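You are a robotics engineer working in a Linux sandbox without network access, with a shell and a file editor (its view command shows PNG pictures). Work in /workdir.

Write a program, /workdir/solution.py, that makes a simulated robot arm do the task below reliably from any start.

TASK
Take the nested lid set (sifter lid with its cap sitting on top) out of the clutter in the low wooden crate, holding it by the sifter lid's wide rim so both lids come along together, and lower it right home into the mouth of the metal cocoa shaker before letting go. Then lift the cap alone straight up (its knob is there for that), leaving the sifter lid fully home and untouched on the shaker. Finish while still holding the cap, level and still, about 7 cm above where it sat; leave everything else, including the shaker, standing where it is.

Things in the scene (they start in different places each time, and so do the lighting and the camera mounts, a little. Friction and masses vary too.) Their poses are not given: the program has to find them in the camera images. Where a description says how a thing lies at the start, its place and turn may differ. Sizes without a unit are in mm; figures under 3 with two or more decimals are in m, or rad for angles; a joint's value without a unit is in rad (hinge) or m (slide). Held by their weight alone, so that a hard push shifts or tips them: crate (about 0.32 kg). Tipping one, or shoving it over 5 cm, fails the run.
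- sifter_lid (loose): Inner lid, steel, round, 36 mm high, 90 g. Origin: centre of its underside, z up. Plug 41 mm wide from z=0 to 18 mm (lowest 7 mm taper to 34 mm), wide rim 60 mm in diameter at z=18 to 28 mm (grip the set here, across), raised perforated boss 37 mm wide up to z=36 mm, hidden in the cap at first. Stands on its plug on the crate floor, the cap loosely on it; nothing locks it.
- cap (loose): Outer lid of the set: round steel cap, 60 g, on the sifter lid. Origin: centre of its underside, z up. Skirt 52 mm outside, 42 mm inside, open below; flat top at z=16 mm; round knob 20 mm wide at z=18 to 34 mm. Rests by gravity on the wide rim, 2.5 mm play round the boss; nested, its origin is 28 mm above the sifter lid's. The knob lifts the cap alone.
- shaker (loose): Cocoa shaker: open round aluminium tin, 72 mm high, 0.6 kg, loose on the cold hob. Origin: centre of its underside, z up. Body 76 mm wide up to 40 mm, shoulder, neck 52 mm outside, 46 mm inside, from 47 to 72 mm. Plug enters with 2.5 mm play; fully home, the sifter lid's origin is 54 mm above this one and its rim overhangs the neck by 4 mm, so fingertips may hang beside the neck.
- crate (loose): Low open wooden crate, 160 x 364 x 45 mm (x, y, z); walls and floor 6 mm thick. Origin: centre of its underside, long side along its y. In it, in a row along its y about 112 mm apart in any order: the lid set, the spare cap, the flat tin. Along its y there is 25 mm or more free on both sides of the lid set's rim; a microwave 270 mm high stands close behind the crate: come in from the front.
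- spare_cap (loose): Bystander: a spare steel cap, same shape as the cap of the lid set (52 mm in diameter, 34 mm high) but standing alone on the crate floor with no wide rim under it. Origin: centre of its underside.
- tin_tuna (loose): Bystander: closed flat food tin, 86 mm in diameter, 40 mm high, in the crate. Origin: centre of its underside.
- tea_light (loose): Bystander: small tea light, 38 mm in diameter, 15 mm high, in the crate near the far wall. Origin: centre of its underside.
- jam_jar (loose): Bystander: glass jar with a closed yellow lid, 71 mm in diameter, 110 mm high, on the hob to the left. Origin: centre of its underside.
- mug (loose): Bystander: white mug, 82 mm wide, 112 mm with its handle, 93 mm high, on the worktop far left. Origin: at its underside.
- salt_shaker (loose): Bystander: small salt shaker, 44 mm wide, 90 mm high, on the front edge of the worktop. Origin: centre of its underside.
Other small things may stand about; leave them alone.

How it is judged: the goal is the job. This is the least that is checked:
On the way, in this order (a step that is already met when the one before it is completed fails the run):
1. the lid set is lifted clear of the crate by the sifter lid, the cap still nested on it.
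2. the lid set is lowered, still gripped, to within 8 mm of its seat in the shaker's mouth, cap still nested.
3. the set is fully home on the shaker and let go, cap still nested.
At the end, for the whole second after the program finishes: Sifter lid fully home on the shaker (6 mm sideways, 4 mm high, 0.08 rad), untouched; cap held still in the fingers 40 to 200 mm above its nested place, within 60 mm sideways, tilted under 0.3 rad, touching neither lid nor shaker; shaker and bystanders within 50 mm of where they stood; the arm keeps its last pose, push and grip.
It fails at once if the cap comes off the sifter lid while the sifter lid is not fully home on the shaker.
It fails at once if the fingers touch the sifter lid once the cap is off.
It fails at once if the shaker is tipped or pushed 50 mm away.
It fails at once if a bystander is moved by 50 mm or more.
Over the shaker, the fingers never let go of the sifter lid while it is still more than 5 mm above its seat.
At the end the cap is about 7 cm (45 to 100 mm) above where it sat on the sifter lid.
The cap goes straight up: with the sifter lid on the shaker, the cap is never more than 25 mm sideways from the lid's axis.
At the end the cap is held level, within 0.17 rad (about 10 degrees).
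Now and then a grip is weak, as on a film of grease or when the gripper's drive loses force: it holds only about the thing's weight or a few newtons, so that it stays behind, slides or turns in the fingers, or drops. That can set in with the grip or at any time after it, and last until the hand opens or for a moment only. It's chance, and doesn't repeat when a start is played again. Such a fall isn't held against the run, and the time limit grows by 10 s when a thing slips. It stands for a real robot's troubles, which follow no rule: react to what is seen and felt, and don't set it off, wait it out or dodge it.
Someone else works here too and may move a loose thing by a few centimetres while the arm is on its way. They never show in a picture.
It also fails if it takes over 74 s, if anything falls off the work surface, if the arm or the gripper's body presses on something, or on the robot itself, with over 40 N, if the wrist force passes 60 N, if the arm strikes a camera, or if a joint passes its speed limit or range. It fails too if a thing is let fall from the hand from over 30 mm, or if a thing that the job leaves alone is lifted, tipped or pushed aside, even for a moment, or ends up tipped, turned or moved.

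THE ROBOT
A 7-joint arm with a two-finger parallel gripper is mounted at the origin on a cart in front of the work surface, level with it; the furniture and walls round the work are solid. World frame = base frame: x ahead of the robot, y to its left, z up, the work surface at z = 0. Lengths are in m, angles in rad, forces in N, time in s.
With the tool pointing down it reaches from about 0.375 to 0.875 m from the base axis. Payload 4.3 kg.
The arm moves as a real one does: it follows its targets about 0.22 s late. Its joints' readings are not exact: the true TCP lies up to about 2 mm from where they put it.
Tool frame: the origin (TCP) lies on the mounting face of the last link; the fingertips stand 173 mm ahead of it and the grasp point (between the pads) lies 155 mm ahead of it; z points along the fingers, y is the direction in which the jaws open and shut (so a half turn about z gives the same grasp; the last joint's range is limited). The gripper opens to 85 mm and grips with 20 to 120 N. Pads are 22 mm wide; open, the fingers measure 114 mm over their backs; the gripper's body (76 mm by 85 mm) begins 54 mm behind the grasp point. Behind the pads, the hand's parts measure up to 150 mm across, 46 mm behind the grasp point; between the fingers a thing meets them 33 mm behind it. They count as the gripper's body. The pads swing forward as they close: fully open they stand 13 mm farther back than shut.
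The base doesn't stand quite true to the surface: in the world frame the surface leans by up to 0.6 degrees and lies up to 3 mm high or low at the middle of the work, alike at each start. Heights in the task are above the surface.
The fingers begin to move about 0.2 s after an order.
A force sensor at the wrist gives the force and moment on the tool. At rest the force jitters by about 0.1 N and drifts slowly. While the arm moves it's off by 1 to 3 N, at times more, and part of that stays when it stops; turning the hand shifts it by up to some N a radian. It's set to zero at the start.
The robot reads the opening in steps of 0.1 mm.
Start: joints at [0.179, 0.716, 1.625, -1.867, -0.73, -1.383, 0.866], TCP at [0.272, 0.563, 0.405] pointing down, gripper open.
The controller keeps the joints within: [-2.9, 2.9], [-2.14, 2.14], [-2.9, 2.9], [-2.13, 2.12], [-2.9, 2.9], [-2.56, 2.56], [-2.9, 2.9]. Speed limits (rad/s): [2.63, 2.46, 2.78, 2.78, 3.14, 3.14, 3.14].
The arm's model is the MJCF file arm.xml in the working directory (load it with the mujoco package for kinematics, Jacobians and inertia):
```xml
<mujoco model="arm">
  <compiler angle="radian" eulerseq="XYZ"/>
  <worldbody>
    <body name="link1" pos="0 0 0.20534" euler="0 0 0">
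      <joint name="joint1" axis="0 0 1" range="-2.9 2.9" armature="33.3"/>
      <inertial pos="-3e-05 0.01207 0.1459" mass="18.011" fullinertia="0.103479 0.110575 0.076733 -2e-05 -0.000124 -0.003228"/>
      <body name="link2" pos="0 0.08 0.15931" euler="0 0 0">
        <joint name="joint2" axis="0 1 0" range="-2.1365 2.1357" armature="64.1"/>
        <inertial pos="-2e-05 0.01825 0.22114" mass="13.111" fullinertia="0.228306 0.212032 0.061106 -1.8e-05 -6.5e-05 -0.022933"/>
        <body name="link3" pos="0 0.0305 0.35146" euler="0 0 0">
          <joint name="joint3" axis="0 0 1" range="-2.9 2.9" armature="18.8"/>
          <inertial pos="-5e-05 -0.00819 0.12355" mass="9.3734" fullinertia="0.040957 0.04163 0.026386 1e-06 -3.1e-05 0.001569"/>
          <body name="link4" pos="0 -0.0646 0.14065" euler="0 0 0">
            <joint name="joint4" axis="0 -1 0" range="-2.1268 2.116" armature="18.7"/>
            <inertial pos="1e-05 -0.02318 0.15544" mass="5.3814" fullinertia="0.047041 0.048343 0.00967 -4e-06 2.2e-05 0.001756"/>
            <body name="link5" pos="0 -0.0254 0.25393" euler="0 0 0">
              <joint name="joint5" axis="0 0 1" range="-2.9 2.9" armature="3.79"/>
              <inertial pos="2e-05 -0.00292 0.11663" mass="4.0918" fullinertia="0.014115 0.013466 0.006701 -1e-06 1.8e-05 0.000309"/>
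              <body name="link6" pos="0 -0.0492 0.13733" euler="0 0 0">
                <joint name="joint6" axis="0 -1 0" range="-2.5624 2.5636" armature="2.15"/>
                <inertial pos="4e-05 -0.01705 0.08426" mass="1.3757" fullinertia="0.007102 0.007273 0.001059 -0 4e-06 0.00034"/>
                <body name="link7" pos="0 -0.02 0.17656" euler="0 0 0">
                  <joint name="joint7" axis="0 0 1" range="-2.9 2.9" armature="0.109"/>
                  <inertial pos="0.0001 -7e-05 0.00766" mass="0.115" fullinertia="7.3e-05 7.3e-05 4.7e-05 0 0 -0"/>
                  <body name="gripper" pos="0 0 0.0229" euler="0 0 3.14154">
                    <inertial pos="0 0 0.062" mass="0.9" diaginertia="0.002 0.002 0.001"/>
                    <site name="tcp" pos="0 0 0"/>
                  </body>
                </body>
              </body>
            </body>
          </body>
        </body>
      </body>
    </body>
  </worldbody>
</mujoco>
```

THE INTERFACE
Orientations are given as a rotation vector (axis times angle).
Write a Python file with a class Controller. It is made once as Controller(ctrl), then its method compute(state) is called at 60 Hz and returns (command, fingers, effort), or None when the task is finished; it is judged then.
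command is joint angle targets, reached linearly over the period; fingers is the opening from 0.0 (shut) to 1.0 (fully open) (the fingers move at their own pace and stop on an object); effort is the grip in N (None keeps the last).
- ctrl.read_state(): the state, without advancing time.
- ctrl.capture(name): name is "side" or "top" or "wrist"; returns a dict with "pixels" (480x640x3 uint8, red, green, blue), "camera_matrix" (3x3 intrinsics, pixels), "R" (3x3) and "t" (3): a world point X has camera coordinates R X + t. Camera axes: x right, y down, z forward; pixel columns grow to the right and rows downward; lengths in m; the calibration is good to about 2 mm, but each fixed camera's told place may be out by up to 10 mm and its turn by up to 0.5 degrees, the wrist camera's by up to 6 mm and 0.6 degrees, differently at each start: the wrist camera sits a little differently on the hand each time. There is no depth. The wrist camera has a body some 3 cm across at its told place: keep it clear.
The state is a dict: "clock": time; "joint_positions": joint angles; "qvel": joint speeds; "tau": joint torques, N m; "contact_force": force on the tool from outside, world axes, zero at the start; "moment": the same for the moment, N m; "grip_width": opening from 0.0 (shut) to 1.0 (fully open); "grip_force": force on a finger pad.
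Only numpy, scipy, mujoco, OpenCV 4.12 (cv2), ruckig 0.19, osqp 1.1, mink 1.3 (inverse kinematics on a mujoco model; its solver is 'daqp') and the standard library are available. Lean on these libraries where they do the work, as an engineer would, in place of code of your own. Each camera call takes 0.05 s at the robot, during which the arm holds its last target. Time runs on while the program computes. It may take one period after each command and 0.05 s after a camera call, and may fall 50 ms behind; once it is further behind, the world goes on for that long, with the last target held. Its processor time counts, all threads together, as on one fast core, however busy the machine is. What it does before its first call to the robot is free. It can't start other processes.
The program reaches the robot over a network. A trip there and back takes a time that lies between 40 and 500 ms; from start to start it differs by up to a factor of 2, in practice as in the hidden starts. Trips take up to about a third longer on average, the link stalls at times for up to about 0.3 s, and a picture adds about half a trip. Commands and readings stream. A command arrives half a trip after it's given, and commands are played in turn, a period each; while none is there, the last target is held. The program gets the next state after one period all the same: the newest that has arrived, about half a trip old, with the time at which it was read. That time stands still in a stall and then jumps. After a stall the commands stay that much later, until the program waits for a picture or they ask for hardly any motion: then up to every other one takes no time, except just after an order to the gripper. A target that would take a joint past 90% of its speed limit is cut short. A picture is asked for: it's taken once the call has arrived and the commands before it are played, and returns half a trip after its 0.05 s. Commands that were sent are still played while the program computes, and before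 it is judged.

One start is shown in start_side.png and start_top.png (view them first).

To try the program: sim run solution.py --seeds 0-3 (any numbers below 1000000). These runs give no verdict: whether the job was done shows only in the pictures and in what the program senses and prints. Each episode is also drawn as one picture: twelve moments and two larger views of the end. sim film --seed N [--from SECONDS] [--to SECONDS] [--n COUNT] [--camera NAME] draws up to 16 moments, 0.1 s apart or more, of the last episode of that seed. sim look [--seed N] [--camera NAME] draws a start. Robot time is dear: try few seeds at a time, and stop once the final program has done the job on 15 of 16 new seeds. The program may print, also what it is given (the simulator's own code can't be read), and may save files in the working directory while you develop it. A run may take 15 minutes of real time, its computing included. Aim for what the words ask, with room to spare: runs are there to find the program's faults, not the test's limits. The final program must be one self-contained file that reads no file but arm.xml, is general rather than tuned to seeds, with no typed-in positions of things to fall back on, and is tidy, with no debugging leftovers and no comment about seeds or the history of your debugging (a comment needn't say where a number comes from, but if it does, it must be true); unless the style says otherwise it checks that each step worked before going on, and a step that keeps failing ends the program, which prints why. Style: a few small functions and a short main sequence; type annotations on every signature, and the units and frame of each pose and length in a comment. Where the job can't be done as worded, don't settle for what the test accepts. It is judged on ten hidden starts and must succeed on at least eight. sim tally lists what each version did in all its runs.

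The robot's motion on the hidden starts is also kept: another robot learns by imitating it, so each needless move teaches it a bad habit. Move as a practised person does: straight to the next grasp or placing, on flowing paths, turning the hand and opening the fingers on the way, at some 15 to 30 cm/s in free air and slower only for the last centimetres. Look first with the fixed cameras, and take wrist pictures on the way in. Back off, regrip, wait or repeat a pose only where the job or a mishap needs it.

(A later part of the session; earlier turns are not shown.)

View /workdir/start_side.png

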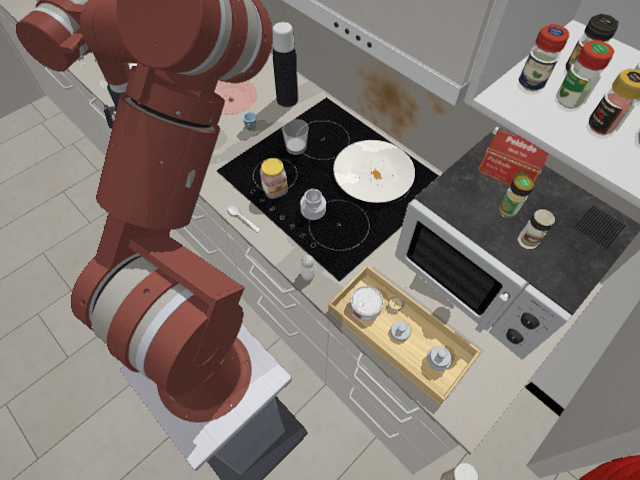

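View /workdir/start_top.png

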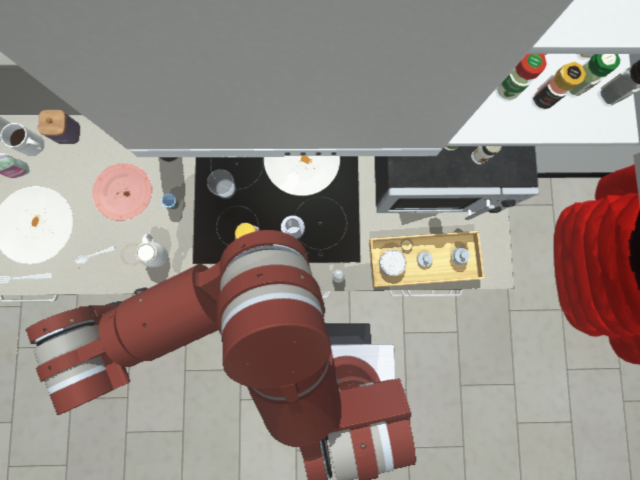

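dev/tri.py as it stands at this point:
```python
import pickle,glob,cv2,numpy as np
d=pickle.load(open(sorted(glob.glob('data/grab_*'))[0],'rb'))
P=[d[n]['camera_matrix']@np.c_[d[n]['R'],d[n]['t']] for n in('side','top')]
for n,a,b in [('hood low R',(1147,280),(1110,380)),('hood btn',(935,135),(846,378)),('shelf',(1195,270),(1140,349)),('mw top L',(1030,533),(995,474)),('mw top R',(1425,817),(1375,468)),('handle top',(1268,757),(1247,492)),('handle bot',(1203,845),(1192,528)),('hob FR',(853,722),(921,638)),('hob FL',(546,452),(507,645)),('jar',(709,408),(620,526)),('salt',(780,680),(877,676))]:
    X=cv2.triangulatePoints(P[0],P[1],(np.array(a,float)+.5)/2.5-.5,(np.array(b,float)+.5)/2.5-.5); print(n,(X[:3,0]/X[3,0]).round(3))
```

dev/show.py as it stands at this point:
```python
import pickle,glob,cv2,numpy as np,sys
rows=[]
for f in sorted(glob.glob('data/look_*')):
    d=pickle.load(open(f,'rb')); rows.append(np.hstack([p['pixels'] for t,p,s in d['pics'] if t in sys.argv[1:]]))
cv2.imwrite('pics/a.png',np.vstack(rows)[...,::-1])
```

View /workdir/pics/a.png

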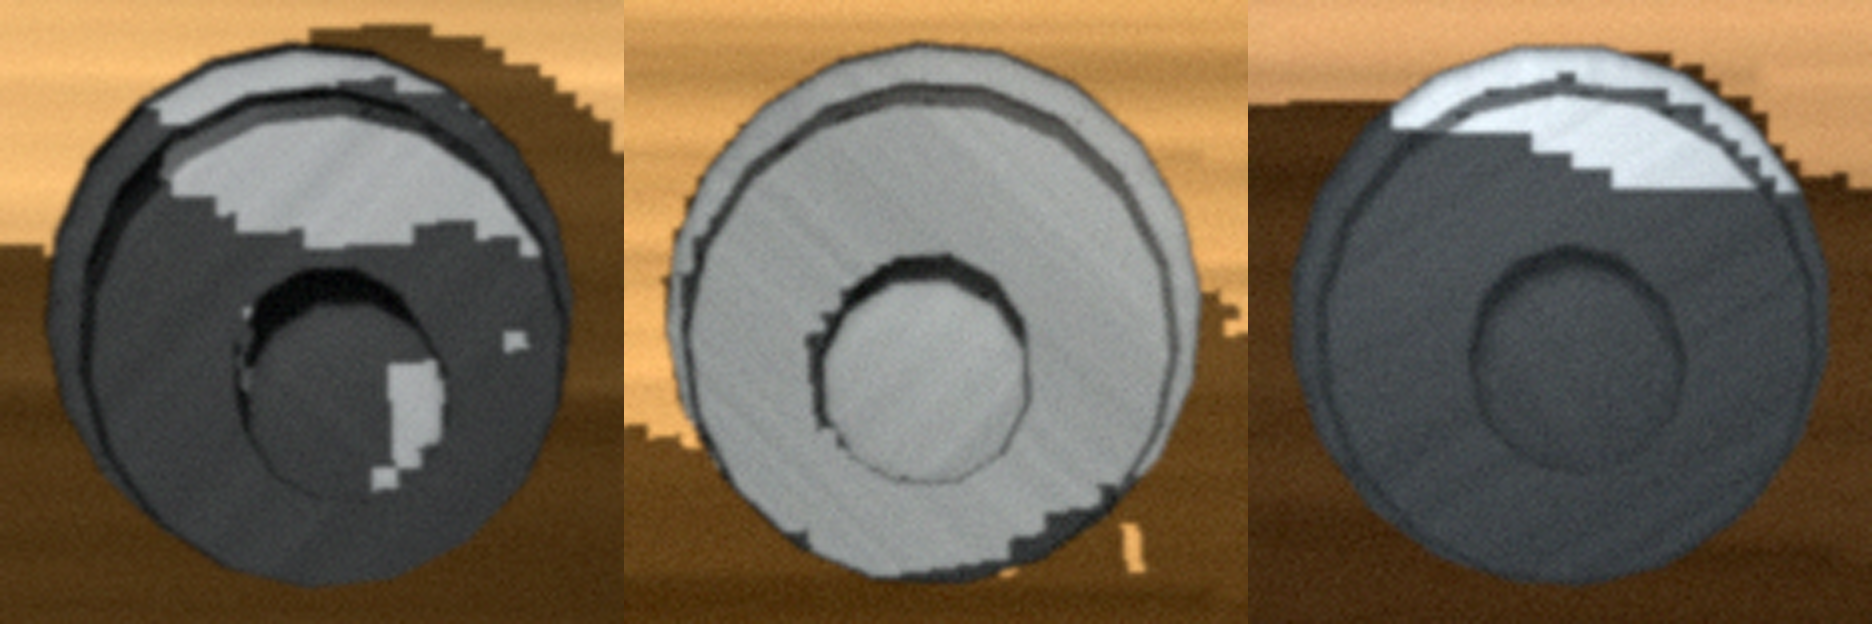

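```bash
cd /workdir; cat > solution.py <<'E'
"""Seat the nested lid set on the cocoa shaker, then lift its cap off.

Units are m, rad, N and s. Positions are in the world (base) frame unless a comment says
otherwise. The position of a thing is that of its origin, the centre of its underside.
"""
from collections.abc import Callable, Generator, Sequence
from dataclasses import dataclass
from typing import Any

import cv2
import mink
import mujoco
import numpy as np
import ruckig
from scipy.interpolate import BSpline
from scipy.optimize import least_squares
from scipy.spatial.transform import Rotation

Array = np.ndarray
Command = tuple[Array, float, float]  # joint targets (rad), opening (0 to 1), grip (N)
type Steps[T] = Generator[Command, None, T]  # one command a period, then a result
Circles = tuple[tuple[float, float], ...]  # (radius, height) in m, in a thing's own frame

PERIOD = 1 / 60  # s
UP = np.array([0.0, 0.0, 1.0])
TRIES = 4

# The gripper, m, tool frame.
GRASP_DEPTH = 0.155  # TCP to grasp point
FULL_GAP = 0.085
OPEN_TIP_DEPTH = 0.160  # TCP to the fingertips when fully open
PAD_HALF_WIDTH = 0.011

# Finger gaps, m. HOLD_GAP is wider than the cap's skirt, so that fingers which lose the rim
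# cannot carry off the cap.
CLEAR_GAP, RIM_GAP, HOLD_GAP = 0.073, 0.060, 0.056
KNOB_GAP, PINCH_GAP = 0.020, 0.012
GRIP = 30.0  # N

# The arm's posture, rad. Leaning the hand back keeps it off the microwave and the wrist off the
# cooker hood, and points the wrist camera straight down. With the elbow out to the left
# (joint 3) the arm still reaches the near end of the crate.
LEAN, ELBOW = 0.3, -1.0

# Heights, m, above the origin of the thing named.
FLOOR = 0.006  # crate: top of its floor
RIM_GRASP = 0.023  # sifter lid: middle of its rim
NEST = 0.028  # sifter lid: the nested cap
KNOB_GRASP = 0.039  # cap: the grasp point, with the fingertips just clear of the flat top
SEAT, MOUTH = 0.054, 0.072  # shaker: the seated sifter lid, the top of the neck
CAP_LIFT = 0.070

# Speeds, m/s.
TRAVEL, APPROACH, ENTRY, CREEP = 0.28, 0.12, 0.03, 0.006
TOUCH = 3.0  # N, a rise in upward force that means contact

# The part of the worktop that is searched: lower and upper corner (x, y), m.
WORK_AREA = np.array([[0.30, -0.65], [0.78, 0.45]])


@dataclass(frozen=True)
class Shape:
    """A round thing, as circles about its axis."""
    solid: Circles  # these span its outline
    flats: Circles = ()  # edges of its flat tops, inside their chamfers
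    loose_above: float = np.inf  # m; circles above this belong to a part with sideways play


CAP = Shape(((0.026, 0.0), (0.026, 0.015), (0.010, 0.033)), ((0.025, 0.016), (0.009, 0.034)))
LID_SET = Shape(((0.030, 0.019), (0.030, 0.027), (0.026, 0.043), (0.010, 0.061)),
                ((0.025, 0.044), (0.009, 0.062)), NEST)
SHAKER = Shape(((0.038, 0.001), (0.038, 0.040), (0.026, 0.071)), ((0.023, 0.072),))


class Failure(Exception):
    """The job cannot go on."""


class Slip(Exception):
    """The fingers have lost their hold."""


# ---------------------------------------------------------------------------------- vision

@dataclass
class View:
    """A picture and the camera that took it."""
    pixels: Array
    matrix: Array  # intrinsics, pixels
    pose: Array  # 4x4, camera to world, m

    def project(self, points: Array) -> Array:
        """Pixel positions of world points."""
        rays = (points - self.pose[:3, 3]) @ self.pose[:3, :3] @ self.matrix.T
        return rays[..., :2] / rays[..., 2:]

    def normals(self, points: Array, tangents: Array) -> Array:
        """Unit normals in the picture of the world curves through these points."""
        normals = (self.project(points + 1e-4 * tangents) - self.project(points))[:, ::-1] * [1, -1]
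        return normals / np.linalg.norm(normals, axis=1, keepdims=True)

    def plan(self, corner: Array, size: Array, step: float) -> Array:
        """The level plane through `corner`, `size` (x, y) m wide, resampled every `step` m."""
        to_pixels = self.matrix @ self.pose[:3, :3].T
        warp = np.c_[to_pixels[:, :2] * step, to_pixels @ (corner - self.pose[:3, 3])]
        return cv2.warpPerspective(self.pixels, warp, np.round(size / step).astype(int),
                                   flags=cv2.INTER_LINEAR | cv2.WARP_INVERSE_MAP,
                                   borderMode=cv2.BORDER_REPLICATE)


@dataclass
class Sighting:
    """Where a thing was seen."""
    position: Array  # m, world
    tilt: Array  # rotation vector, rad, world
    support: float  # share of its edges that were found


def circle(radius: float, height: float, count: int = 60) -> Array:
    """Points on a level circle about the z axis, m."""
    angles = np.linspace(0, 2 * np.pi, count, endpoint=False)
    return np.c_[radius * np.cos(angles), radius * np.sin(angles), np.full(count, height)]


def through_plane(points: Array, eye: Array, height: float) -> Array:
    """Where the sight lines from `eye` to `points` cross a level plane: (x, y), m."""
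    return (points + (eye - points) * (height - points[:, 2:]) / (eye[2] - points[:, 2:]))[:, :2]


def match_outline(view: View, mask: Array, shape: Shape, near: Array, step: float) -> Array:
    """For each place in a plan view, how well `mask` fills the shape's outline and no more."""
    half = 40  # plan pixels
    eye = view.pose[:3, 3] - near
    hoops = [np.int32(16 * (through_plane(circle(*c), eye, 0.0) / step + half)) for c in shape.solid]
    inside = np.zeros((2 * half + 1,) * 2, np.uint8)
    for lower, upper in zip(hoops, hoops[1:]):
        cv2.fillConvexPoly(inside, cv2.convexHull(np.r_[lower, upper]), 1, shift=4)
    around = cv2.dilate(inside, np.ones((7, 7))) - inside
    return cv2.filter2D(np.float32(mask), -1, np.float32(inside / inside.sum() - around / around.sum()))


def survey(view: View) -> tuple[Array, Array, float]:
    """From a fixed camera: rough lid set and shaker positions (m) and the crate's yaw (rad)."""
    step, (low, high) = 0.002, WORK_AREA
    plan = view.plan(np.r_[low, FLOOR], high - low, step)
    hsv = cv2.cvtColor(plan, cv2.COLOR_RGB2HSV)
    wood = cv2.morphologyEx(cv2.inRange(hsv, (6, 60, 45), (34, 255, 255)), cv2.MORPH_OPEN, np.ones((3, 3)))
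    blobs = cv2.findContours(wood, cv2.RETR_EXTERNAL, cv2.CHAIN_APPROX_SIMPLE)[0]
    if not blobs:
        raise Failure("the crate is not in sight")
    box = cv2.minAreaRect(max(blobs, key=cv2.contourArea))
    crate = cv2.fillConvexPoly(np.zeros_like(wood), np.int32(cv2.boxPoints(box)), 1)

    def best(name: str, shape: Shape, mask: Array, where: Array) -> Array:
        near = np.r_[low + step * np.argwhere(where).mean(axis=0)[::-1], FLOOR]
        _, score, _, peak = cv2.minMaxLoc(match_outline(view, mask, shape, near, step), where)
        if score < 0.55:
            raise Failure(f"the {name} is not in sight")
        return np.r_[low + step * np.array(peak), FLOOR]

    grey = hsv[..., 1] < 55
    shine = grey * np.clip((hsv[..., 2] - 40.0) / 120, 0, 1)
    return (best("lid set", LID_SET, grey, crate), best("shaker", SHAKER, shine, 1 - crate),
            np.radians((box[2] + 45) % 90 - 45))


def tones(rgb: Array) -> tuple[Array, Array]:
    """Brightness, and a warmth that tells wood from steel in light and shadow alike."""
    red, green, blue = np.moveaxis(np.float32(rgb) + 20, -1, 0)
    return (red + green + blue) / 3, 2 * np.log(red / blue)


def find_edges(view: View, at: Array, normals: Array, reach: int) -> tuple[Array, Array]:
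    """The clearest edge within `reach` pixels along each normal, and whether there is one."""
    offsets = np.arange(-reach - 1, reach + 1.25, 0.5)
    along = normals[:, ::-1] * [1, -1]
    grid = (at[:, None, None] + offsets[:, None, None] * normals[:, None, None]
            + np.arange(-2, 3)[:, None] * along[:, None, None])
    strips = cv2.remap(view.pixels, np.float32(grid).reshape(len(at), -1, 2), None, cv2.INTER_LINEAR,
                       borderMode=cv2.BORDER_REPLICATE)
    light, warmth = tones(strips.reshape(*grid.shape[:3], 3).mean(axis=2))
    light /= light.mean(axis=1, keepdims=True)
    jump = np.hypot(light[:, 4:] - light[:, :-4], warmth[:, 4:] - warmth[:, :-4])
    jump, offsets = cv2.GaussianBlur(jump, (5, 1), 1.0), offsets[3:-3]
    left, middle, right = jump[:, :-2], jump[:, 1:-1], jump[:, 2:]
    peaks = middle * (middle >= np.maximum(left, right))
    exact = offsets + 0.25 * (left - right) / np.minimum(left - 2 * middle + right, -1e-6)
    best = np.arange(len(at)), np.argmax(peaks * np.exp(-(offsets / reach) ** 2), axis=1)
    found = peaks[best] > 0.05
    return at + (exact[best] * found)[:, None] * normals, found


def fit_edges(view: View, model: Callable[[Array], Array], tangents: Array, start: Array,
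              spread: Array) -> tuple[Array, float]:
    """Parameters, about `spread` from `start`, that lay the model's world points on edges.

    Also returns the share of the points that end up on an edge.
    """
    params = start
    for reach in (6, 3, 2):
        points = model(params)
        at, normals = view.project(points), view.normals(points, tangents)
        edges, found = find_edges(view, at, normals, reach)
        slopes = [((view.project(model(params + 1e-3 * nudge)) - at) * normals).sum(axis=1) * 1e3
                  for nudge in np.diag(spread)]
        jacobian = np.r_[np.transpose(slopes)[found], np.eye(len(start))]
        errors = np.r_[((at - edges) * normals).sum(axis=1)[found], (params - start) / spread]
        fit = least_squares(lambda x: errors + jacobian @ x, np.zeros(len(start)), lambda x: jacobian.copy(),
                            loss="cauchy", f_scale=reach / 4, max_nfev=10)
        params = params + fit.x * spread
    return params, np.sum(abs(fit.fun[:found.sum()]) < 1.0) / len(at)


def search(view: View, shape: Shape, guess: Array, radius: float) -> Array:
    """The place within `radius` m of `guess`, at its height, where the shape's circles show best."""
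    step = 0.00125  # m a plan pixel
    half = round((radius + shape.solid[0][0]) / step)
    votes = np.zeros((2 * half + 1,) * 2, np.float32)
    for size, height in shape.solid[1:2] + shape.flats:
        plan = view.plan(guess + [-half * step, -half * step, height], np.array(votes.shape) * step, step)
        light, warmth = tones(cv2.GaussianBlur(plan, (0, 0), 0.7))
        slopes = [cv2.Sobel(c, -1, 1, 0) + 1j * cv2.Sobel(c, -1, 0, 1) for c in (np.log(light), warmth)]
        field = sum(s * s for s in slopes) / (sum(abs(s) ** 2 for s in slopes) + 0.06)
        axis = np.arange(-round(size / step) - 3, round(size / step) + 4)
        spokes = axis + 1j * axis[:, None]
        ring = np.exp(-(abs(spokes) - size / step) ** 2 / 2)
        kernel = ring / ring.sum() * np.exp(2j * np.angle(spokes))
        for part in (np.real, np.imag):
            votes += cv2.filter2D(np.float32(part(field)), -1, part(kernel), borderType=cv2.BORDER_CONSTANT)
    allowed = cv2.circle(np.zeros(votes.shape, np.uint8), (half, half), round(radius / step), 1, -1)
    return guess + np.r_[(np.array(cv2.minMaxLoc(votes, allowed)[3]) - half) * step, 0.0]


def visible_edges(shape: Shape, eye: Array) -> Array:
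    """Points on the shape's outline and flat tops as seen from `eye`; m, the shape's frame."""
    edges = []
    for ring in shape.solid + shape.flats:
        points = circle(*ring)
        for size, height in shape.solid:
            if (size, height) != ring and (ring in shape.solid or height > ring[1]):
                points = points[np.hypot(*through_plane(points, eye, height).T) > size]
        edges.append(points)
    return np.concatenate(edges)


def locate(view: View, shape: Shape, guess: Array, radius: float, may_tilt: bool = False) -> Sighting:
    """Find a thing within `radius` m of `guess` in a wrist picture."""
    start = search(view, shape, guess, radius)
    body = visible_edges(shape, view.pose[:3, 3] - start)
    loose = body[:, 2:] > shape.loose_above

    def model(params: Array) -> Array:  # position (m), tilt (rad), shift of the loose part (m)
        turn = Rotation.from_rotvec([*params[3:5], 0.0])
        return params[:3] + turn.apply(body + loose * [*params[5:], 0.0])

    spread = np.repeat([0.01, 0.05 if may_tilt else 0.002, 0.0005], [3, 2, 2])
    params, support = fit_edges(view, model, np.cross(UP, body), np.r_[start, np.zeros(4)], spread)
    return Sighting(params[:3], np.r_[params[3:5], 0.0], support)


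def locate_pads(view: View) -> Array:
    """How far the open pads appear from their true place (m), in a view given in the tool frame."""
    corners = [np.array([-PAD_HALF_WIDTH, side * FULL_GAP / 2, OPEN_TIP_DEPTH]) for side in (1, -1)]
    sides = [(corner, way) for corner in corners for way in (np.array([1.0, 0, 0]), -UP)]
    spots = np.linspace(0.003, 0.019, 14)[:, None]  # m from the corner
    points = np.concatenate([corner + spots * way for corner, way in sides])
    tangents = np.repeat([way for _, way in sides], len(spots), axis=0)
    light = np.log(tones(cv2.GaussianBlur(view.pixels, (0, 0), 1.5))[0])
    slope = np.dstack([cv2.Sobel(light, -1, 1, 0), cv2.Sobel(light, -1, 0, 1)])
    axis = np.linspace(-0.008, 0.008, 17)
    shifts = np.stack(np.meshgrid(axis, axis, axis[::2]), axis=-1).reshape(-1, 3)
    seen = cv2.remap(slope, np.float32(view.project(points + shifts[:, None])), None, cv2.INTER_LINEAR)
    contrast = abs(np.einsum("spk,pk->sp", seen, view.normals(points, tangents))).sum(axis=1)
    shift, support = fit_edges(view, lambda p: points + p, tangents, shifts[contrast.argmax()], np.full(3, 0.01))
    if support < 0.5:
        raise Failure("the wrist camera does not see the fingertips")
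    return shift


# ----------------------------------------------------------------------------------- robot

def hand_pose(point: Array, yaw: float, lean: float = LEAN, elbow: float = ELBOW) -> Array:
    """A pose: grasp point (m, world), yaw about z, lean about the jaw axis and joint 3 (rad)."""
    return np.r_[point, yaw, lean, elbow]


def shifted(pose: Array, offset: Array) -> Array:
    """The same pose, moved by `offset` (m, world)."""
    return pose + np.r_[offset, 0.0, 0.0, 0.0]


class Robot:
    """Smooth hand motion, the gripper and the cameras."""

    def __init__(self, ctrl: Any) -> None:
        model = mujoco.MjModel.from_xml_path("arm.xml")
        self.ctrl = ctrl
        self.target, self.probe = mink.Configuration(model), mink.Configuration(model)
        self.tool_task = mink.FrameTask("tcp", "site", position_cost=1.0, orientation_cost=0.5)
        self.elbow_task = mink.PostureTask(model, cost=0.05 * np.eye(7)[2])
        self.limits = [mink.ConfigurationLimit(model, min_distance_from_limits=0.03)]
        self.state: dict[str, Any] = ctrl.read_state()
        self.target.update(self.state["joint_positions"])
        tool = self.tool()
        self.pose = hand_pose(self.grasp_point(), np.arctan2(tool[1, 0], tool[0, 0]), 0.0, self.target.q[2])
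        self.speed = 0.0  # m/s along the path
        self.gap = FULL_GAP  # m, as ordered
        self.told_mount = self.true_mount = np.eye(4)  # wrist camera to tool, m

    def tool(self) -> Array:
        """The measured tool pose: 4x4, tool to world, m."""
        self.probe.update(self.state["joint_positions"])
        return self.probe.get_transform_frame_to_world("tcp", "site").as_matrix()

    def grasp_point(self) -> Array:
        """The measured grasp point, m, world."""
        return self.tool()[:3] @ [0.0, 0.0, GRASP_DEPTH, 1.0]

    def width(self) -> float:
        """The measured finger gap, m."""
        return self.state["grip_width"] * FULL_GAP

    def holds(self, width: float) -> bool:
        """Whether the fingers rest on something about `width` m wide."""
        return abs(self.width() - width) < 0.0025

    def picture(self, camera: str) -> View:
        """A picture with the camera's pose as told."""
        shot = self.ctrl.capture(camera)
        to_camera = np.r_[np.c_[shot["R"], shot["t"]], [[0, 0, 0, 1]]]
        return View(shot["pixels"], shot["camera_matrix"], np.linalg.inv(to_camera))

    def calibrate_wrist(self) -> None:
        """Find the wrist camera's true place from the open fingers. The arm must be at rest."""
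        view = self.picture("wrist")
        view.pose = self.told_mount = np.linalg.inv(self.tool()) @ view.pose
        self.true_mount = self.told_mount.copy()
        self.true_mount[:3, 3] -= locate_pads(view)

    def look(self) -> tuple[View, Array]:
        """A calibrated wrist picture, and the grasp point (m, world) when it was taken."""
        view = self.picture("wrist")
        tool = view.pose @ np.linalg.inv(self.told_mount)
        view.pose = tool @ self.true_mount
        return view, tool[:3] @ [0.0, 0.0, GRASP_DEPTH, 1.0]

    def command(self, pose: Array) -> Command:
        """One period's command for a hand pose close to the last."""
        turn = Rotation.from_euler("ZYX", [pose[3], -pose[4], np.pi]).as_matrix()
        self.tool_task.set_target(mink.SE3.from_rotation_and_translation(
            mink.SO3.from_matrix(turn), pose[:3] - GRASP_DEPTH * turn[:, 2]))
        self.elbow_task.set_target(np.full(7, pose[5]))
        for _ in range(2):
            rates = mink.solve_ik(self.target, [self.tool_task, self.elbow_task], PERIOD, "daqp",
                                  damping=1e-6, limits=self.limits)
            self.target.integrate_inplace(rates, PERIOD)
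        if np.linalg.norm(self.tool_task.compute_error(self.target)[:3]) > 0.01:
            raise Failure("the path leaves the arm's reach")
        self.pose = pose
        return self.target.q, self.gap / FULL_GAP, GRIP

    def move(self, poses: Sequence[Array], speed: float, end_speed: float = 0.0,
             until: Callable[[], bool] = lambda: False) -> Steps[bool]:
        """Flow past the poses to the last one. Brakes and returns True once `until` holds."""
        control = np.array([self.pose, *poses])
        degree = min(3, len(poses))
        knots = np.r_[np.zeros(degree), np.linspace(0, 1, len(control) - degree + 1), np.ones(degree)]
        path, grid = BSpline(knots, control, degree), np.linspace(0, 1, 400)
        legs = np.diff(path(grid), axis=0) * [1, 1, 1, 0.1, 0.1, 0.1]  # a radian counts as 0.1 m
        distance = np.r_[0.0, np.cumsum(np.linalg.norm(legs, axis=1))]
        timer, goal, now = ruckig.Ruckig(1, PERIOD), ruckig.InputParameter(1), ruckig.OutputParameter(1)
        goal.current_velocity, goal.target_velocity = [self.speed], [end_speed]
        goal.target_position = [distance[-1]]
        goal.max_velocity, goal.max_acceleration, goal.max_jerk = [speed], [0.7], [5.0]
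        stopped, status = False, ruckig.Result.Working
        while status == ruckig.Result.Working:
            if not stopped and until():
                stopped, goal.control_interface = True, ruckig.ControlInterface.Velocity
                goal.target_velocity, goal.max_acceleration, goal.max_jerk = [0.0], [2.0], [40.0]
            status = timer.update(goal, now)
            now.pass_to_input(goal)
            self.speed = now.new_velocity[0]
            yield self.command(path(np.interp(now.new_position[0], distance, grid)))
        return stopped

    def wait(self, done: Callable[[], bool], limit: float) -> Steps[bool]:
        """Hold the pose until `done` holds, at most `limit` s; returns whether it did."""
        deadline = self.state["clock"] + limit
        while not done() and self.state["clock"] < deadline:
            yield self.command(self.pose)
        return done()

    def arrive(self, tolerance: float) -> Steps[bool]:
        """Let the lagging arm come within `tolerance` m of its target."""
        return (yield from self.wait(lambda: np.linalg.norm(self.grasp_point() - self.pose[:3]) < tolerance, 1.0))

    def grip(self, gap: float, width: float) -> Steps[bool]:
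        """Close towards `gap`; returns whether something `width` wide is firmly held (both m)."""
        self.gap = gap
        return (yield from self.wait(lambda: self.holds(width) and self.state["grip_force"] > 0.5 * GRIP, 1.5))

    def release(self, gap: float) -> Steps[None]:
        """Open to `gap` m."""
        self.gap = gap
        if not (yield from self.wait(lambda: self.width() > gap - 0.005, 2.0)):
            raise Failure("the fingers do not open")

    def touch_sensor(self) -> Callable[[], bool]:
        """A test for whether something pushes up on the hand harder than it does now."""
        rest = self.state["contact_force"][2]
        return lambda: self.state["contact_force"][2] - rest > TOUCH


# ------------------------------------------------------------------------------------- job

def do_job(robot: Robot) -> Steps[None]:
    lid, shaker, yaw = survey(robot.picture("side"))
    robot.calibrate_wrist()
    robot.gap = CLEAR_GAP
    over = hand_pose(lid + 0.10 * UP, yaw)
    yield from robot.move([np.array([.47,.45,.24,.6,.05,.6]), np.array([.54,.12,.22,.1,.25,-.9]), shifted(over, 0.08 * UP), over], TRAVEL)
    view, _ = robot.look()
    s = locate(view, LID_SET, lid, 0.06); print('lid', lid, s); lid = s.position
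    grasp = hand_pose(lid + RIM_GRASP * UP + 0.002*UP, yaw)
    yield from robot.move([shifted(grasp, 0.06 * UP), shifted(grasp, 0.04 * UP), grasp], APPROACH, until=robot.touch_sensor())
    yield from robot.arrive(0.003)
    print('grip', (yield from robot.grip(HOLD_GAP, RIM_GAP)), robot.width(), robot.state['grip_force'])
    robot.look()
    spot = hand_pose(shaker + [-0.06, -0.03, MOUTH + RIM_GRASP + 0.025], yaw)
    top = hand_pose(np.r_[lid[:2], spot[2]], yaw)
    print('lost', (yield from robot.move([shifted(grasp, 0.06 * UP), top, (top + spot) / 2, spot], TRAVEL, until=lambda: not robot.holds(RIM_GAP))))
    view, hand = robot.look()
    held = locate(view, LID_SET, hand - RIM_GRASP * UP, 0.015, True); print('held', hand - held.position, held)
    s = locate(view, SHAKER, shaker, 0.06); print('shaker', shaker, s); shaker = s.position
    off = hand - held.position; off[2] = RIM_GRASP
    seat = hand_pose(shaker + SEAT * UP + off, yaw)
    yield from robot.move([shifted(seat, 0.043 * UP), shifted(seat, 0.036 * UP), shifted(seat, 0.024 * UP)], APPROACH, ENTRY)
    touch = robot.touch_sensor()
    hit = yield from robot.move([shifted(seat, 0.004 * UP)], ENTRY, CREEP, touch)
    if not hit:
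        hit = yield from robot.move([shifted(seat, -0.008 * UP)], CREEP, until=touch)
    print('touch', hit, robot.grasp_point() - seat[:3], robot.pose[2] - seat[2], robot.state['clock'])
    z = robot.grasp_point()[2]
    yield from robot.move([np.r_[robot.pose[:2], z, robot.pose[3:]]], ENTRY)
    yield from robot.release(CLEAR_GAP)
    lid = np.r_[shaker[:2], z - RIM_GRASP]
    knob = hand_pose(lid + (NEST + KNOB_GRASP) * UP, yaw)
    yield from robot.move([shifted(robot.pose, 0.03 * UP), knob], APPROACH)
    view, hand = robot.look()
    s = locate(view, LID_SET, lid, 0.015, True); print('seated', s.position - lid, s)
    print('grip', (yield from robot.grip(PINCH_GAP, KNOB_GAP)), robot.width(), robot.state['grip_force'])
    yield from robot.move([shifted(knob, CAP_LIFT * UP)], APPROACH)
    yield from robot.arrive(0.001)
    view, hand = robot.look()
    s = locate(view, CAP, hand - KNOB_GRASP * UP, 0.015, True); print('cap', hand - s.position, s, robot.width())


class Controller:
    """Plays the job, one command a period."""

    def __init__(self, ctrl: Any) -> None:
        self.robot = Robot(ctrl)
        self.steps = do_job(self.robot)

    def compute(self, state: dict[str, Any]) -> Command | None:
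        self.robot.state = state
        try:
            return next(self.steps, None)
        except Failure as reason:
            print(f"Stopped: {reason}.")
            return None
E
cat > dev/tail.py <<'E'

import pickle as _pk, time as _tm, os as _os
np.set_printoptions(precision=4, suppress=True, linewidth=200)
_Base=Controller; _log={'pics':[],'st':[],'loc':[]}
class _Ctrl:
    def __init__(s,c): s.c=c
    def read_state(s): return s.c.read_state()
    def capture(s,n):
        p=s.c.capture(n); _log['pics'].append((n,p,s.c.read_state())); return p
_loc=locate
def locate(view,shape,guess,*a,**k):
    r=_loc(view,shape,guess,*a,**k); nm={id(CAP):'CAP',id(LID_SET):'LID_SET',id(SHAKER):'SHAKER'}.get(id(shape))
    _log['loc'].append((len(_log['pics'])-1,view.pose.copy(),nm,guess,a,k,r.position,r.tilt,r.support))
    print('  %.2f %s at %s d %s tilt %s sup %.2f'%(_log['pics'][-1][2]['clock'],nm,(r.position*1e3).round(1),((r.position-guess)*1e3).round(1),r.tilt[:2].round(3),r.support))
    return r
class Controller(_Base):
    def __init__(s,c): super().__init__(_Ctrl(c)); s.name='data/run_%d.pkl'%_tm.time_ns(); print(s.name); s.saved=0
    def save(s): _pk.dump(_log,open(s.name,'wb'))
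    def compute(s,st):
        try: c=super().compute(st)
        except Exception: s.save(); raise
        _log['st'].append((st,c,s.robot.pose.copy()))
        if c is None: s.save()
        return c
    def __del__(s): s.save()
E
cat > dev/go.sh <<'E'
cat solution.py dev/tail.py > dev/logged.py; sim run dev/logged.py --seeds $1
E
cat > dev/off.py <<'E'
import sys,pickle,glob,time; sys.path.insert(0,'.'); from solution import *; import solution as S
np.set_printoptions(precision=1,suppress=True); cv2.setNumThreads(0)
class C:
    def __init__(s,d): s.d=d
    def read_state(s): return s.d['state']
    def capture(s,n): return s.d[n]
for f in sorted(glob.glob('data/grab_*')):
    r=Robot(C(pickle.load(open(f,'rb')))); t=time.time(); a=survey(r.picture('side')); t1=time.time(); r.calibrate_wrist(); print(a[0]*1e3,a[1]*1e3,a[2],(r.told_mount-r.true_mount)[:3,3]*1e3,t1-t,time.time()-t1)
for f in sorted(glob.glob('data/look_*')):
    d=pickle.load(open(f,'rb')); c=C({'state':d['pics'][1][2],'wrist':d['pics'][1][1]}); r=Robot(c); r.calibrate_wrist(); lid,sh,_=d['coarse']
    for tag,p,st in d['pics'][2:]:
        c.d['wrist']=p; v,h=r.look(); t=time.time()
        s=locate(v,*((LID_SET,np.r_[lid,.006]) if 'lid' in tag else (SHAKER,np.r_[sh,.004])),.06,True); print(tag,s.position*1e3,s.tilt*57.3,round(s.support,2),round(time.time()-t,3))
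E
OMP_NUM_THREADS=1 python dev/off.py
```

```text
[ 458. -308.    6.] [532. 160.   6.] 0.0862055757347266 [ 2.4  0.5 -2.7] 0.10303878784179688 0.08594393730163574
[ 448. -266.    6.] [608.  20.   6.] -0.12435497552070499 [-0.3 -3.7 -1.4] 0.07005095481872559 0.3508453369140625
[ 436. -142.    6.] [504. 104.   6.] -0.07776496962058628 [-2.6  1.   0.2] 0.06798195838928223 0.10942697525024414
[ 440. -434.    6.] [576. 214.   6.] -0.01190419691459969 [-0.9  2.1 -1.9] 0.06491589546203613 0.03006124496459961
Traceback (most recent call last):
  File "/workdir/dev/off.py", line 8, in <module>
    r=Robot(C(pickle.load(open(f,'rb')))); t=time.time(); a=survey(r.picture('side')); t1=time.time(); r.calibrate_wrist(); print(a[0]*1e3,a[1]*1e3,a[2],(r.told_mount-r.true_mount)[:3,3]*1e3,t1-t,time.time()-t1)
                                                            ~~~~~~^^^^^^^^^^^^^^^^^^^
  File "/workdir/solution.py", line 163, in survey
    return (best("lid set", LID_SET, grey, crate), best("shaker", SHAKER, shine, 1 - crate),
                                                   ~~~~^^^^^^^^^^^^^^^^^^^^^^^^^^^^^^^^^^^^
  File "/workdir/solution.py", line 158, in best
    raise Failure(f"the {name} is not in sight")
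solution.Failure: the shaker is not in sight
```

```bash
cd /workdir; python - <<'E'
s=open('solution.py').read()
old=s[s.index('    around = cv2.dilate(inside'):s.index('def survey')]
new='''    around = cv2.dilate(inside, np.ones((7, 7))) - inside
    inner, outer = (np.float32(part / part.sum() / 2) for part in (inside, around))
    image = np.float32(image)
    variance = cv2.filter2D(image ** 2, -1, inner + outer) - cv2.filter2D(image, -1, inner + outer) ** 2
    return cv2.filter2D(image, -1, inner - outer) / np.sqrt(variance + 0.005)


'''
s=s.replace(old,new).replace('def match_outline(view: View, mask: Array','def match_outline(view: View, image: Array').replace('"""For each place in a plan view, how well `mask` fills the shape\'s outline and no more."""','"""At each place in a plan image (0 to 1), its correlation with the shape\'s filled outline."""')
s=s.replace("mask: Array, where","image: Array, where").replace("match_outline(view, mask,","match_outline(view, image,")
s=s.replace("grey * np.clip((hsv[..., 2] - 40.0) / 120, 0, 1)","grey * np.minimum(hsv[..., 2] / 170, 1.0)")
open('solution.py','w').write(s)
E
cat > dev/cal.py <<'E'
import sys,pickle,glob,time; sys.path.insert(0,'.'); from solution import *; import solution as S
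np.set_printoptions(precision=1,suppress=True)
class C:
    def __init__(s,d): s.d=d
    def read_state(s): return s.d['state']
    def capture(s,n): return s.d[n]
mo=S.match_outline
def mo2(*a):
    r=mo(*a); q=r.copy(); o=[]
    for _ in range(3): _,v,_,p=cv2.minMaxLoc(q); cv2.circle(q,p,22,-1,-1); o.append((round(v,2),p))
    print('    ',o); return r
S.match_outline=mo2
fe=S.fit_edges; ims=[]
def fe2(view,model,*a):
    p,q=fe(view,model,*a); im=cv2.resize((255*(view.pixels/255.)**.6).astype('u1'),None,fx=3,fy=3,interpolation=cv2.INTER_CUBIC); u=view.project(model(p))
    for x in u: cv2.circle(im,tuple(((x*3+1)*16).astype(int)),20,(255,0,0),-1,shift=4)
    c=(u[:28].mean(0)*3).astype(int); e=(u[28:].mean(0)*3).astype(int)
    ims.append(np.hstack([im[k[1]-200:k[1]+160,k[0]-110:k[0]+110] for k in (e,c)])); print('  pads',p*1e3,round(q,2)); return p,q
S.fit_edges=fe2
ds=[pickle.load(open(f,'rb')) for f in sorted(glob.glob('data/grab_*'))] if len(sys.argv)<2 else []
for f in sorted(glob.glob('data/run_*'))[-int(sys.argv[1]):] if len(sys.argv)>1 else []:
    l=pickle.load(open(f,'rb')); ds.append({'side':l['pics'][0][1],'wrist':l['pics'][1][1],'state':l['pics'][1][2]})
for d in ds:
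    r=Robot(C(d)); survey(r.picture('side')); r.calibrate_wrist()
while len(ims)%4: ims.append(0*ims[0])
cv2.imwrite('pics/a.png',np.vstack([np.hstack(ims[i:i+4]) for i in range(0,len(ims),4)])[...,::-1])
E
python dev/cal.py; OMP_NUM_THREADS=1 python dev/off.py
```

View /workdir/pics/a.png

```text
     [(0.91, (79, 171)), (0.69, (81, 112)), (0.47, (82, 234))]
     [(0.71, (117, 407)), (0.69, (77, 223)), (0.55, (197, 527))]
  pads [ 2.4  0.5 -2.7] 0.98
     [(0.88, (74, 192)), (0.68, (63, 135)), (0.47, (78, 238))]
     [(0.84, (154, 335)), (0.73, (81, 244)), (0.66, (189, 522))]
  pads [-0.3 -3.7 -1.4] 0.96
     [(0.91, (68, 254)), (0.7, (54, 137)), (0.46, (72, 191))]
     [(0.77, (102, 377)), (0.74, (64, 195)), (0.57, (198, 540))]
  pads [-2.6  1.   0.2] 0.98
     [(0.9, (70, 108)), (0.71, (63, 223)), (0.45, (74, 178))]
     [(0.7, (138, 432)), (0.66, (68, 167)), (0.62, (185, 526))]
  pads [-0.9  2.1 -1.9] 0.8
     [(0.9, (70, 198)), (0.69, (59, 138)), (0.46, (64, 79))]
     [(0.68, (59, 81)), (0.66, (90, 457)), (0.6, (186, 525))]
  pads [3.  0.4 4.4] 0.98
     [(0.9, (78, 151)), (0.7, (71, 209)), (0.47, (87, 90))]
     [(0.82, (116, 352)), (0.68, (82, 93)), (0.54, (195, 537))]
  pads [5.9 1.6 2.2] 0.98
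[ 458. -308.    6.] [534. 164.   6.] 0.0862055757347266 [ 2.4  0.5 -2.7] 0.23848795890808105 0.04745006561279297
[ 448. -266.    6.] [608.  20.   6.] -0.12435497552070499 [-0.3 -3.7 -1.4] 0.21486544609069824 0.06330990791320801
[ 436. -142.    6.] [504. 104.   6.] -0.07776496962058628 [-2.6  1.   0.2] 0.21898555755615234 0.0368952751159668
[ 440. -434.    6.] [576. 214.   6.] -0.01190419691459969 [-0.9  2.1 -1.9] 0.2225184440612793 0.04580569267272949
[ 440. -254.    6.] [480. 264.   6.] -0.07130746976741664 [3.  0.4 4.4] 0.22420573234558105 0.07422900199890137
[ 456. -348.    6.] [532.  54.   6.] 0.006622419744713342 [5.9 1.6 2.2] 0.22636890411376953 0.04192090034484863
lid moving [ 423.4 -155.2    0.5] [1.4 0.1 0. ] 0.69 0.072
lid still [ 423.4 -155.1    1. ] [1.1 0.5 0. ] 0.73 0.075
lid low [ 423.1 -156.2   -1.4] [-0.3  0.6  0. ] 0.72 0.08
sh moving [493.   85.5   1.6] [-0.  -0.1  0. ] 0.86 0.057
sh still [492.8  85.1   0.9] [-0.4 -0.1  0. ] 1.0 0.06
sh above [493.1  85.5   1.6] [-0.3 -0.4  0. ] 0.85 0.064
lid moving [ 449.2 -256.9    2.9] [-1.7 -0.3  0. ] 0.79 0.088
lid still [ 449.8 -256.6    6.8] [-0.4 -2.1  0. ] 0.75 0.081
lid low [ 450.  -256.7    7. ] [-0.5 -2.4  0. ] 0.76 0.079
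sh moving [605.7  26.8   2.8] [-0.2  0.1  0. ] 0.93 0.063
sh still [605.6  26.7   2.7] [-0.2  0.1  0. ] 0.95 0.06
sh above [606.3  26.7   2.7] [ 0.  -0.3  0. ] 0.94 0.061
lid moving [ 446.  -435.5    4. ] [1.2 1.6 0. ] 0.68 0.078
lid still [ 443.7 -437.2    3.2] [-2.6  7.   0. ] 0.74 0.086
lid low [ 445.1 -436.5    4.5] [0.1 3.4 0. ] 0.63 0.068
sh moving [586.7 211.2   0.9] [0.1 0.2 0. ] 0.88 0.056
sh still [586.6 211.2   0.7] [0.1 0.4 0. ] 0.9 0.053
sh above [587.9 211.3   0.8] [ 0.4 -0.5  0. ] 0.98 0.075
```

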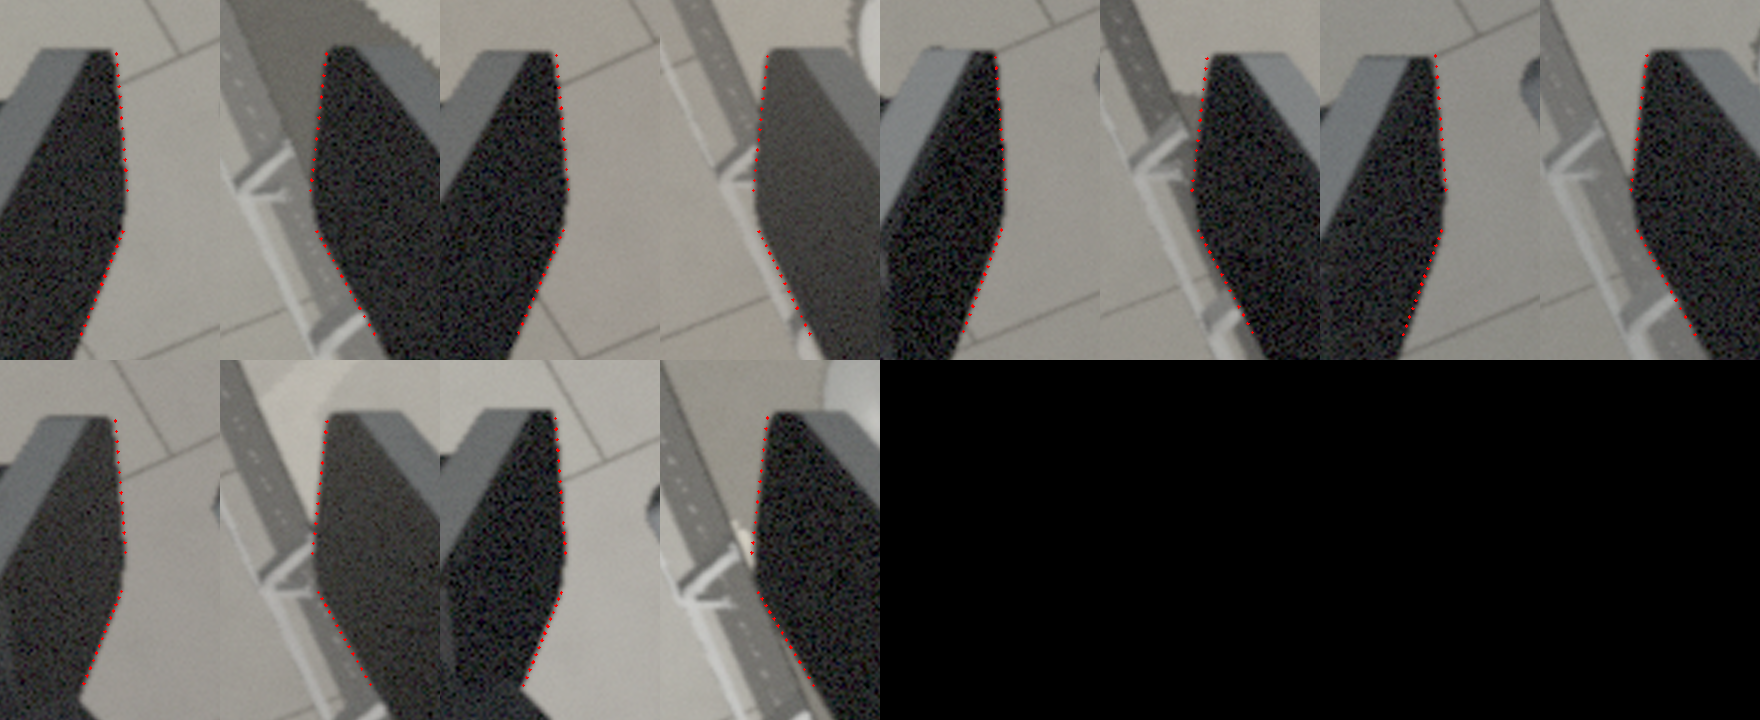

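```bash
cd /workdir; python - <<'E'
s=open('solution.py').read()
old=s[s.index('    wood = cv2.morph'):s.index('def tones')]
new='''    crate, box = largest_box("crate", cv2.inRange(hsv, (6, 60, 45), (34, 255, 255)))
    hob, _ = largest_box("hob", np.uint8(hsv[..., 2] < 85))

    def best(name: str, shape: Shape, image: Array, where: Array) -> Array:
        place = np.argwhere(where).mean(axis=0)[::-1]
        for _ in range(2):  # the outline depends on the place
            scores = match_outline(view, image, shape, np.r_[low + step * place, FLOOR], step)
            _, score, _, peak = cv2.minMaxLoc(scores, where)
            place = np.array(peak)
        if score < 0.55:
            raise Failure(f"the {name} is not in sight")
        return np.r_[low + step * place, FLOOR]

    grey = hsv[..., 1] < 55
    shine = grey * np.clip((hsv[..., 2] - 50.0) / 80, 0, 1)
    return (best("lid set", LID_SET, grey, crate), best("shaker", SHAKER, shine, hob),
            np.radians((box[2] + 45) % 90 - 45))


'''
s=s.replace(old,new).replace('def survey','''def largest_box(name: str, mask: Array) -> tuple[Array, tuple]:
    """The rectangle round a mask's largest patch, filled in and as an OpenCV rotated rectangle."""
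    mask = cv2.morphologyEx(mask, cv2.MORPH_OPEN, np.ones((3, 3)))
    patches = cv2.findContours(mask, cv2.RETR_EXTERNAL, cv2.CHAIN_APPROX_SIMPLE)[0]
    if not patches:
        raise Failure(f"the {name} is not in sight")
    box = cv2.minAreaRect(max(patches, key=cv2.contourArea))
    return cv2.fillConvexPoly(np.zeros_like(mask), np.int32(cv2.boxPoints(box)), 1), box


def survey''').replace("lid = s.position\n    grasp = hand_pose(lid + RIM_GRASP * UP + 0.002*UP","lid = np.r_[s.position[:2], FLOOR]\n    grasp = hand_pose(lid + RIM_GRASP * UP")
open('solution.py','w').write(s)
E
python dev/cal.py; sh dev/go.sh 0-2
```

```text
     [(0.91, (79, 171)), (0.69, (81, 112)), (0.47, (82, 234))]
     [(0.91, (79, 170)), (0.69, (82, 112)), (0.46, (83, 234))]
     [(0.91, (115, 402)), (0.62, (77, 220)), (0.54, (197, 526))]
     [(0.95, (117, 403)), (0.64, (76, 221)), (0.55, (197, 526))]
  pads [ 2.4  0.5 -2.7] 0.98
     [(0.88, (74, 192)), (0.68, (63, 135)), (0.47, (78, 238))]
     [(0.89, (74, 193)), (0.68, (63, 135)), (0.47, (85, 255))]
     [(0.87, (153, 331)), (0.67, (81, 242)), (0.63, (192, 523))]
     [(0.95, (153, 334)), (0.73, (81, 244)), (0.64, (190, 523))]
  pads [-0.3 -3.7 -1.4] 0.96
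     [(0.91, (68, 254)), (0.7, (54, 137)), (0.46, (72, 191))]
     [(0.9, (68, 252)), (0.69, (54, 135)), (0.47, (72, 190))]
     [(0.88, (101, 373)), (0.65, (64, 193)), (0.56, (197, 537))]
     [(0.93, (102, 374)), (0.67, (64, 193)), (0.6, (199, 539))]
  pads [-2.6  1.   0.2] 0.98
     [(0.9, (70, 108)), (0.71, (63, 223)), (0.45, (74, 178))]
     [(0.91, (69, 109)), (0.71, (66, 224)), (0.45, (75, 179))]
     [(0.96, (139, 431)), (0.57, (66, 166)), (0.52, (189, 532))]
     [(0.95, (139, 430)), (0.57, (66, 166)), (0.52, (189, 532))]
  pads [-0.9  2.1 -1.9] 0.8
     [(0.9, (70, 198)), (0.69, (59, 138)), (0.46, (64, 79))]
     [(0.9, (70, 197)), (0.69, (59, 136)), (0.47, (65, 78))]
     [(0.87, (91, 455)), (0.6, (58, 78)), (0.57, (187, 525))]
     [(0.94, (93, 454)), (0.57, (60, 78)), (0.56, (188, 524))]
  pads [3.  0.4 4.4] 0.98
     [(0.9, (78, 151)), (0.7, (71, 209)), (0.47, (87, 90))]
     [(0.91, (78, 151)), (0.7, (72, 209)), (0.45, (88, 91))]
     [(0.87, (116, 348)), (0.61, (82, 90)), (0.59, (193, 536))]
     [(0.93, (116, 350)), (0.64, (83, 92)), (0.6, (194, 536))]
  pads [5.9 1.6 2.2] 0.98
seed 0: ran (17.56 s, 0.14 s of it while the program computed)
  peaks (forces smoothed over 0.04 s; joint_speed as a share of its limit): {'wrist_N': 38.36, 'joint_speed': 0.42}
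  printed:
    data/run_1799219256934026546.pkl
      5.31 LID_SET at [ 446.6 -436.2    4.4] d [ 8.6 -4.2 -1.6] tilt [-0. -0.] sup 0.63
    lid [ 0.438 -0.432  0.006] Sighting(position=array([ 0.4466, -0.4362,  0.0044]), tilt=array([-0.0001, -0.0002,  0.    ]), support=np.float64(0.6277777777777778))
    grip True 0.0586440281030445 28.61107438802719
    lost False
      10.13 LID_SET at [517.9 167.6 104.1] d [-0.3  0.4 -2. ] tilt [ 0.025 -0.014] sup 0.49
    held [ 0.0003 -0.0004  0.025 ] Sighting(position=array([0.5179, 0.1676, 0.1041]), tilt=array([ 0.0252, -0.0141,  0.    ]), support=np.float64(0.4918032786885246))
      10.13 SHAKER at [587.  211.2   0.9] d [ 9.   1.2 -5.1] tilt [0.    0.001] sup 0.86
    shaker [0.578 0.21  0.006] Sighting(position=array([0.587 , 0.2112, 0.0009]), tilt=array([0.0003, 0.0013, 0.    ]), support=np.float64(0.860655737704918))
    touch True [ 0.0004  0.0005 -0.0002] -0.0018734846922834891 12.8417
      14.25 LID_SET at [587.6 212.7  54.9] d [0.6 1.5 0.3] tilt [ 0.024 -0.02 ] sup 0.54
    seated [0.0006 0.0015 0.0003] Sighting(position=array([0.5876, 0.2127, 0.0549]), tilt=array([ 0.0236, -0.0202,  0.    ]), support=np.float64(0.5380434782608695))
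    grip True 0.018871194379391103 18.104548752307892
      16.23 CAP at [586.7 211.6 147.6] d [-0.1  0.4 -4.1] tilt [0.038 0.014] sup 0.52
    cap [ 0.0001 -0.0004  0.0431] Sighting(position=array([0.5867, 0.2116, 0.1476]), tilt=array([0.0377, 0.0138, 0.    ]), support=np.float64(0.5248618784530387)) 0.018393442622950822
seed 1: stopped at 13.71 s: the arm or the gripper's body pressed on something with over 40 N (arm wrist1 on hood_cabinet_c1) (13.71 s, 0.21 s of it while the program computed)
  peaks (forces smoothed over 0.04 s; joint_speed as a share of its limit): {'wrist_N': 50.17, 'joint_speed': 0.42}
  printed:
    data/run_1799219256239188196.pkl
      4.72 LID_SET at [ 449.9 -256.4    6.8] d [1.9 7.6 0.8] tilt [-0.    -0.039] sup 0.77
    lid [ 0.448 -0.264  0.006] Sighting(position=array([ 0.4499, -0.2564,  0.0068]), tilt=array([-0.0004, -0.0391,  0.    ]), support=np.float64(0.7650273224043715))
    grip True 0.0586440281030445 27.475899159908295
    lost False
      8.23 LID_SET at [537.4 -21.3 105. ] d [-0.7  1.3  1. ] tilt [ 0.034 -0.027] sup 0.64
    held [ 0.0007 -0.0013  0.022 ] Sighting(position=array([ 0.5374, -0.0213,  0.105 ]), tilt=array([ 0.0343, -0.0268,  0.    ]), support=np.float64(0.6413043478260869))
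      8.23 SHAKER at [605.8  27.    2.6] d [-0.2  9.  -3.4] tilt [-0.001  0.   ] sup 0.89
    shaker [0.606 0.018 0.006] Sighting(position=array([0.6058, 0.027 , 0.0026]), tilt=array([-0.0008,  0.0002,  0.    ]), support=np.float64(0.8888888888888888))
    touch True [0.0006 0.0003 0.001 ] -0.0007734846922834854 10.7917
      12.19 LID_SET at [607.5  26.8  57.8] d [ 1.6 -0.3  0.2] tilt [ 0.002 -0.034] sup 0.75
    seated [ 0.0016 -0.0003  0.0002] Sighting(position=array([0.6075, 0.0268, 0.0578]), tilt=array([ 0.0024, -0.0341,  0.    ]), support=np.float64(0.7527472527472527))
    grip True 0.018871194379391103 17.27238267660141
seed 2: stopped at 10.30 s: the force at the wrist passed 60 N (10.3 s, 0.28 s of it while the program computed)
  peaks (forces smoothed over 0.04 s; joint_speed as a share of its limit): {'wrist_N': 61.88, 'joint_speed': 0.43}
  printed:
    data/run_1799219256076182730.pkl
      4.44 LID_SET at [ 423.4 -155.7   -0.1] d [-12.6  -9.7  -6.1] tilt [0. 0.] sup 0.68
    lid [ 0.436 -0.146  0.006] Sighting(position=array([ 0.4234, -0.1557, -0.0001]), tilt=array([0.0004, 0.0003, 0.    ]), support=np.float64(0.6847826086956522))
    grip True 0.0586440281030445 27.087015509605408
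    lost False
      7.92 LID_SET at [437.9  58.1 102.4] d [-1.3  0.6 -1.2] tilt [0.04  0.058] sup 0.48
    held [ 0.0013 -0.0006  0.0242] Sighting(position=array([0.4379, 0.0581, 0.1024]), tilt=array([0.0398, 0.0576, 0.    ]), support=np.float64(0.47540983606557374))
      7.92 SHAKER at [492.8  85.3   1.2] d [-11.2 -12.7  -4.8] tilt [-0.008 -0.   ] sup 0.82
    shaker [0.504 0.098 0.006] Sighting(position=array([0.4928, 0.0853, 0.0012]), tilt=array([-0.0076, -0.    ,  0.    ]), support=np.float64(0.825))
    touch True [0.0007 0.0005 0.0027] 0.00012651530771649877 10.175
seed 0 drawn, picture: /workdir/pics/film_12_0.png
seed 1 drawn, picture: /workdir/pics/film_12_1.png
seed 2 drawn, picture: /workdir/pics/film_12_2.png
3 run
```

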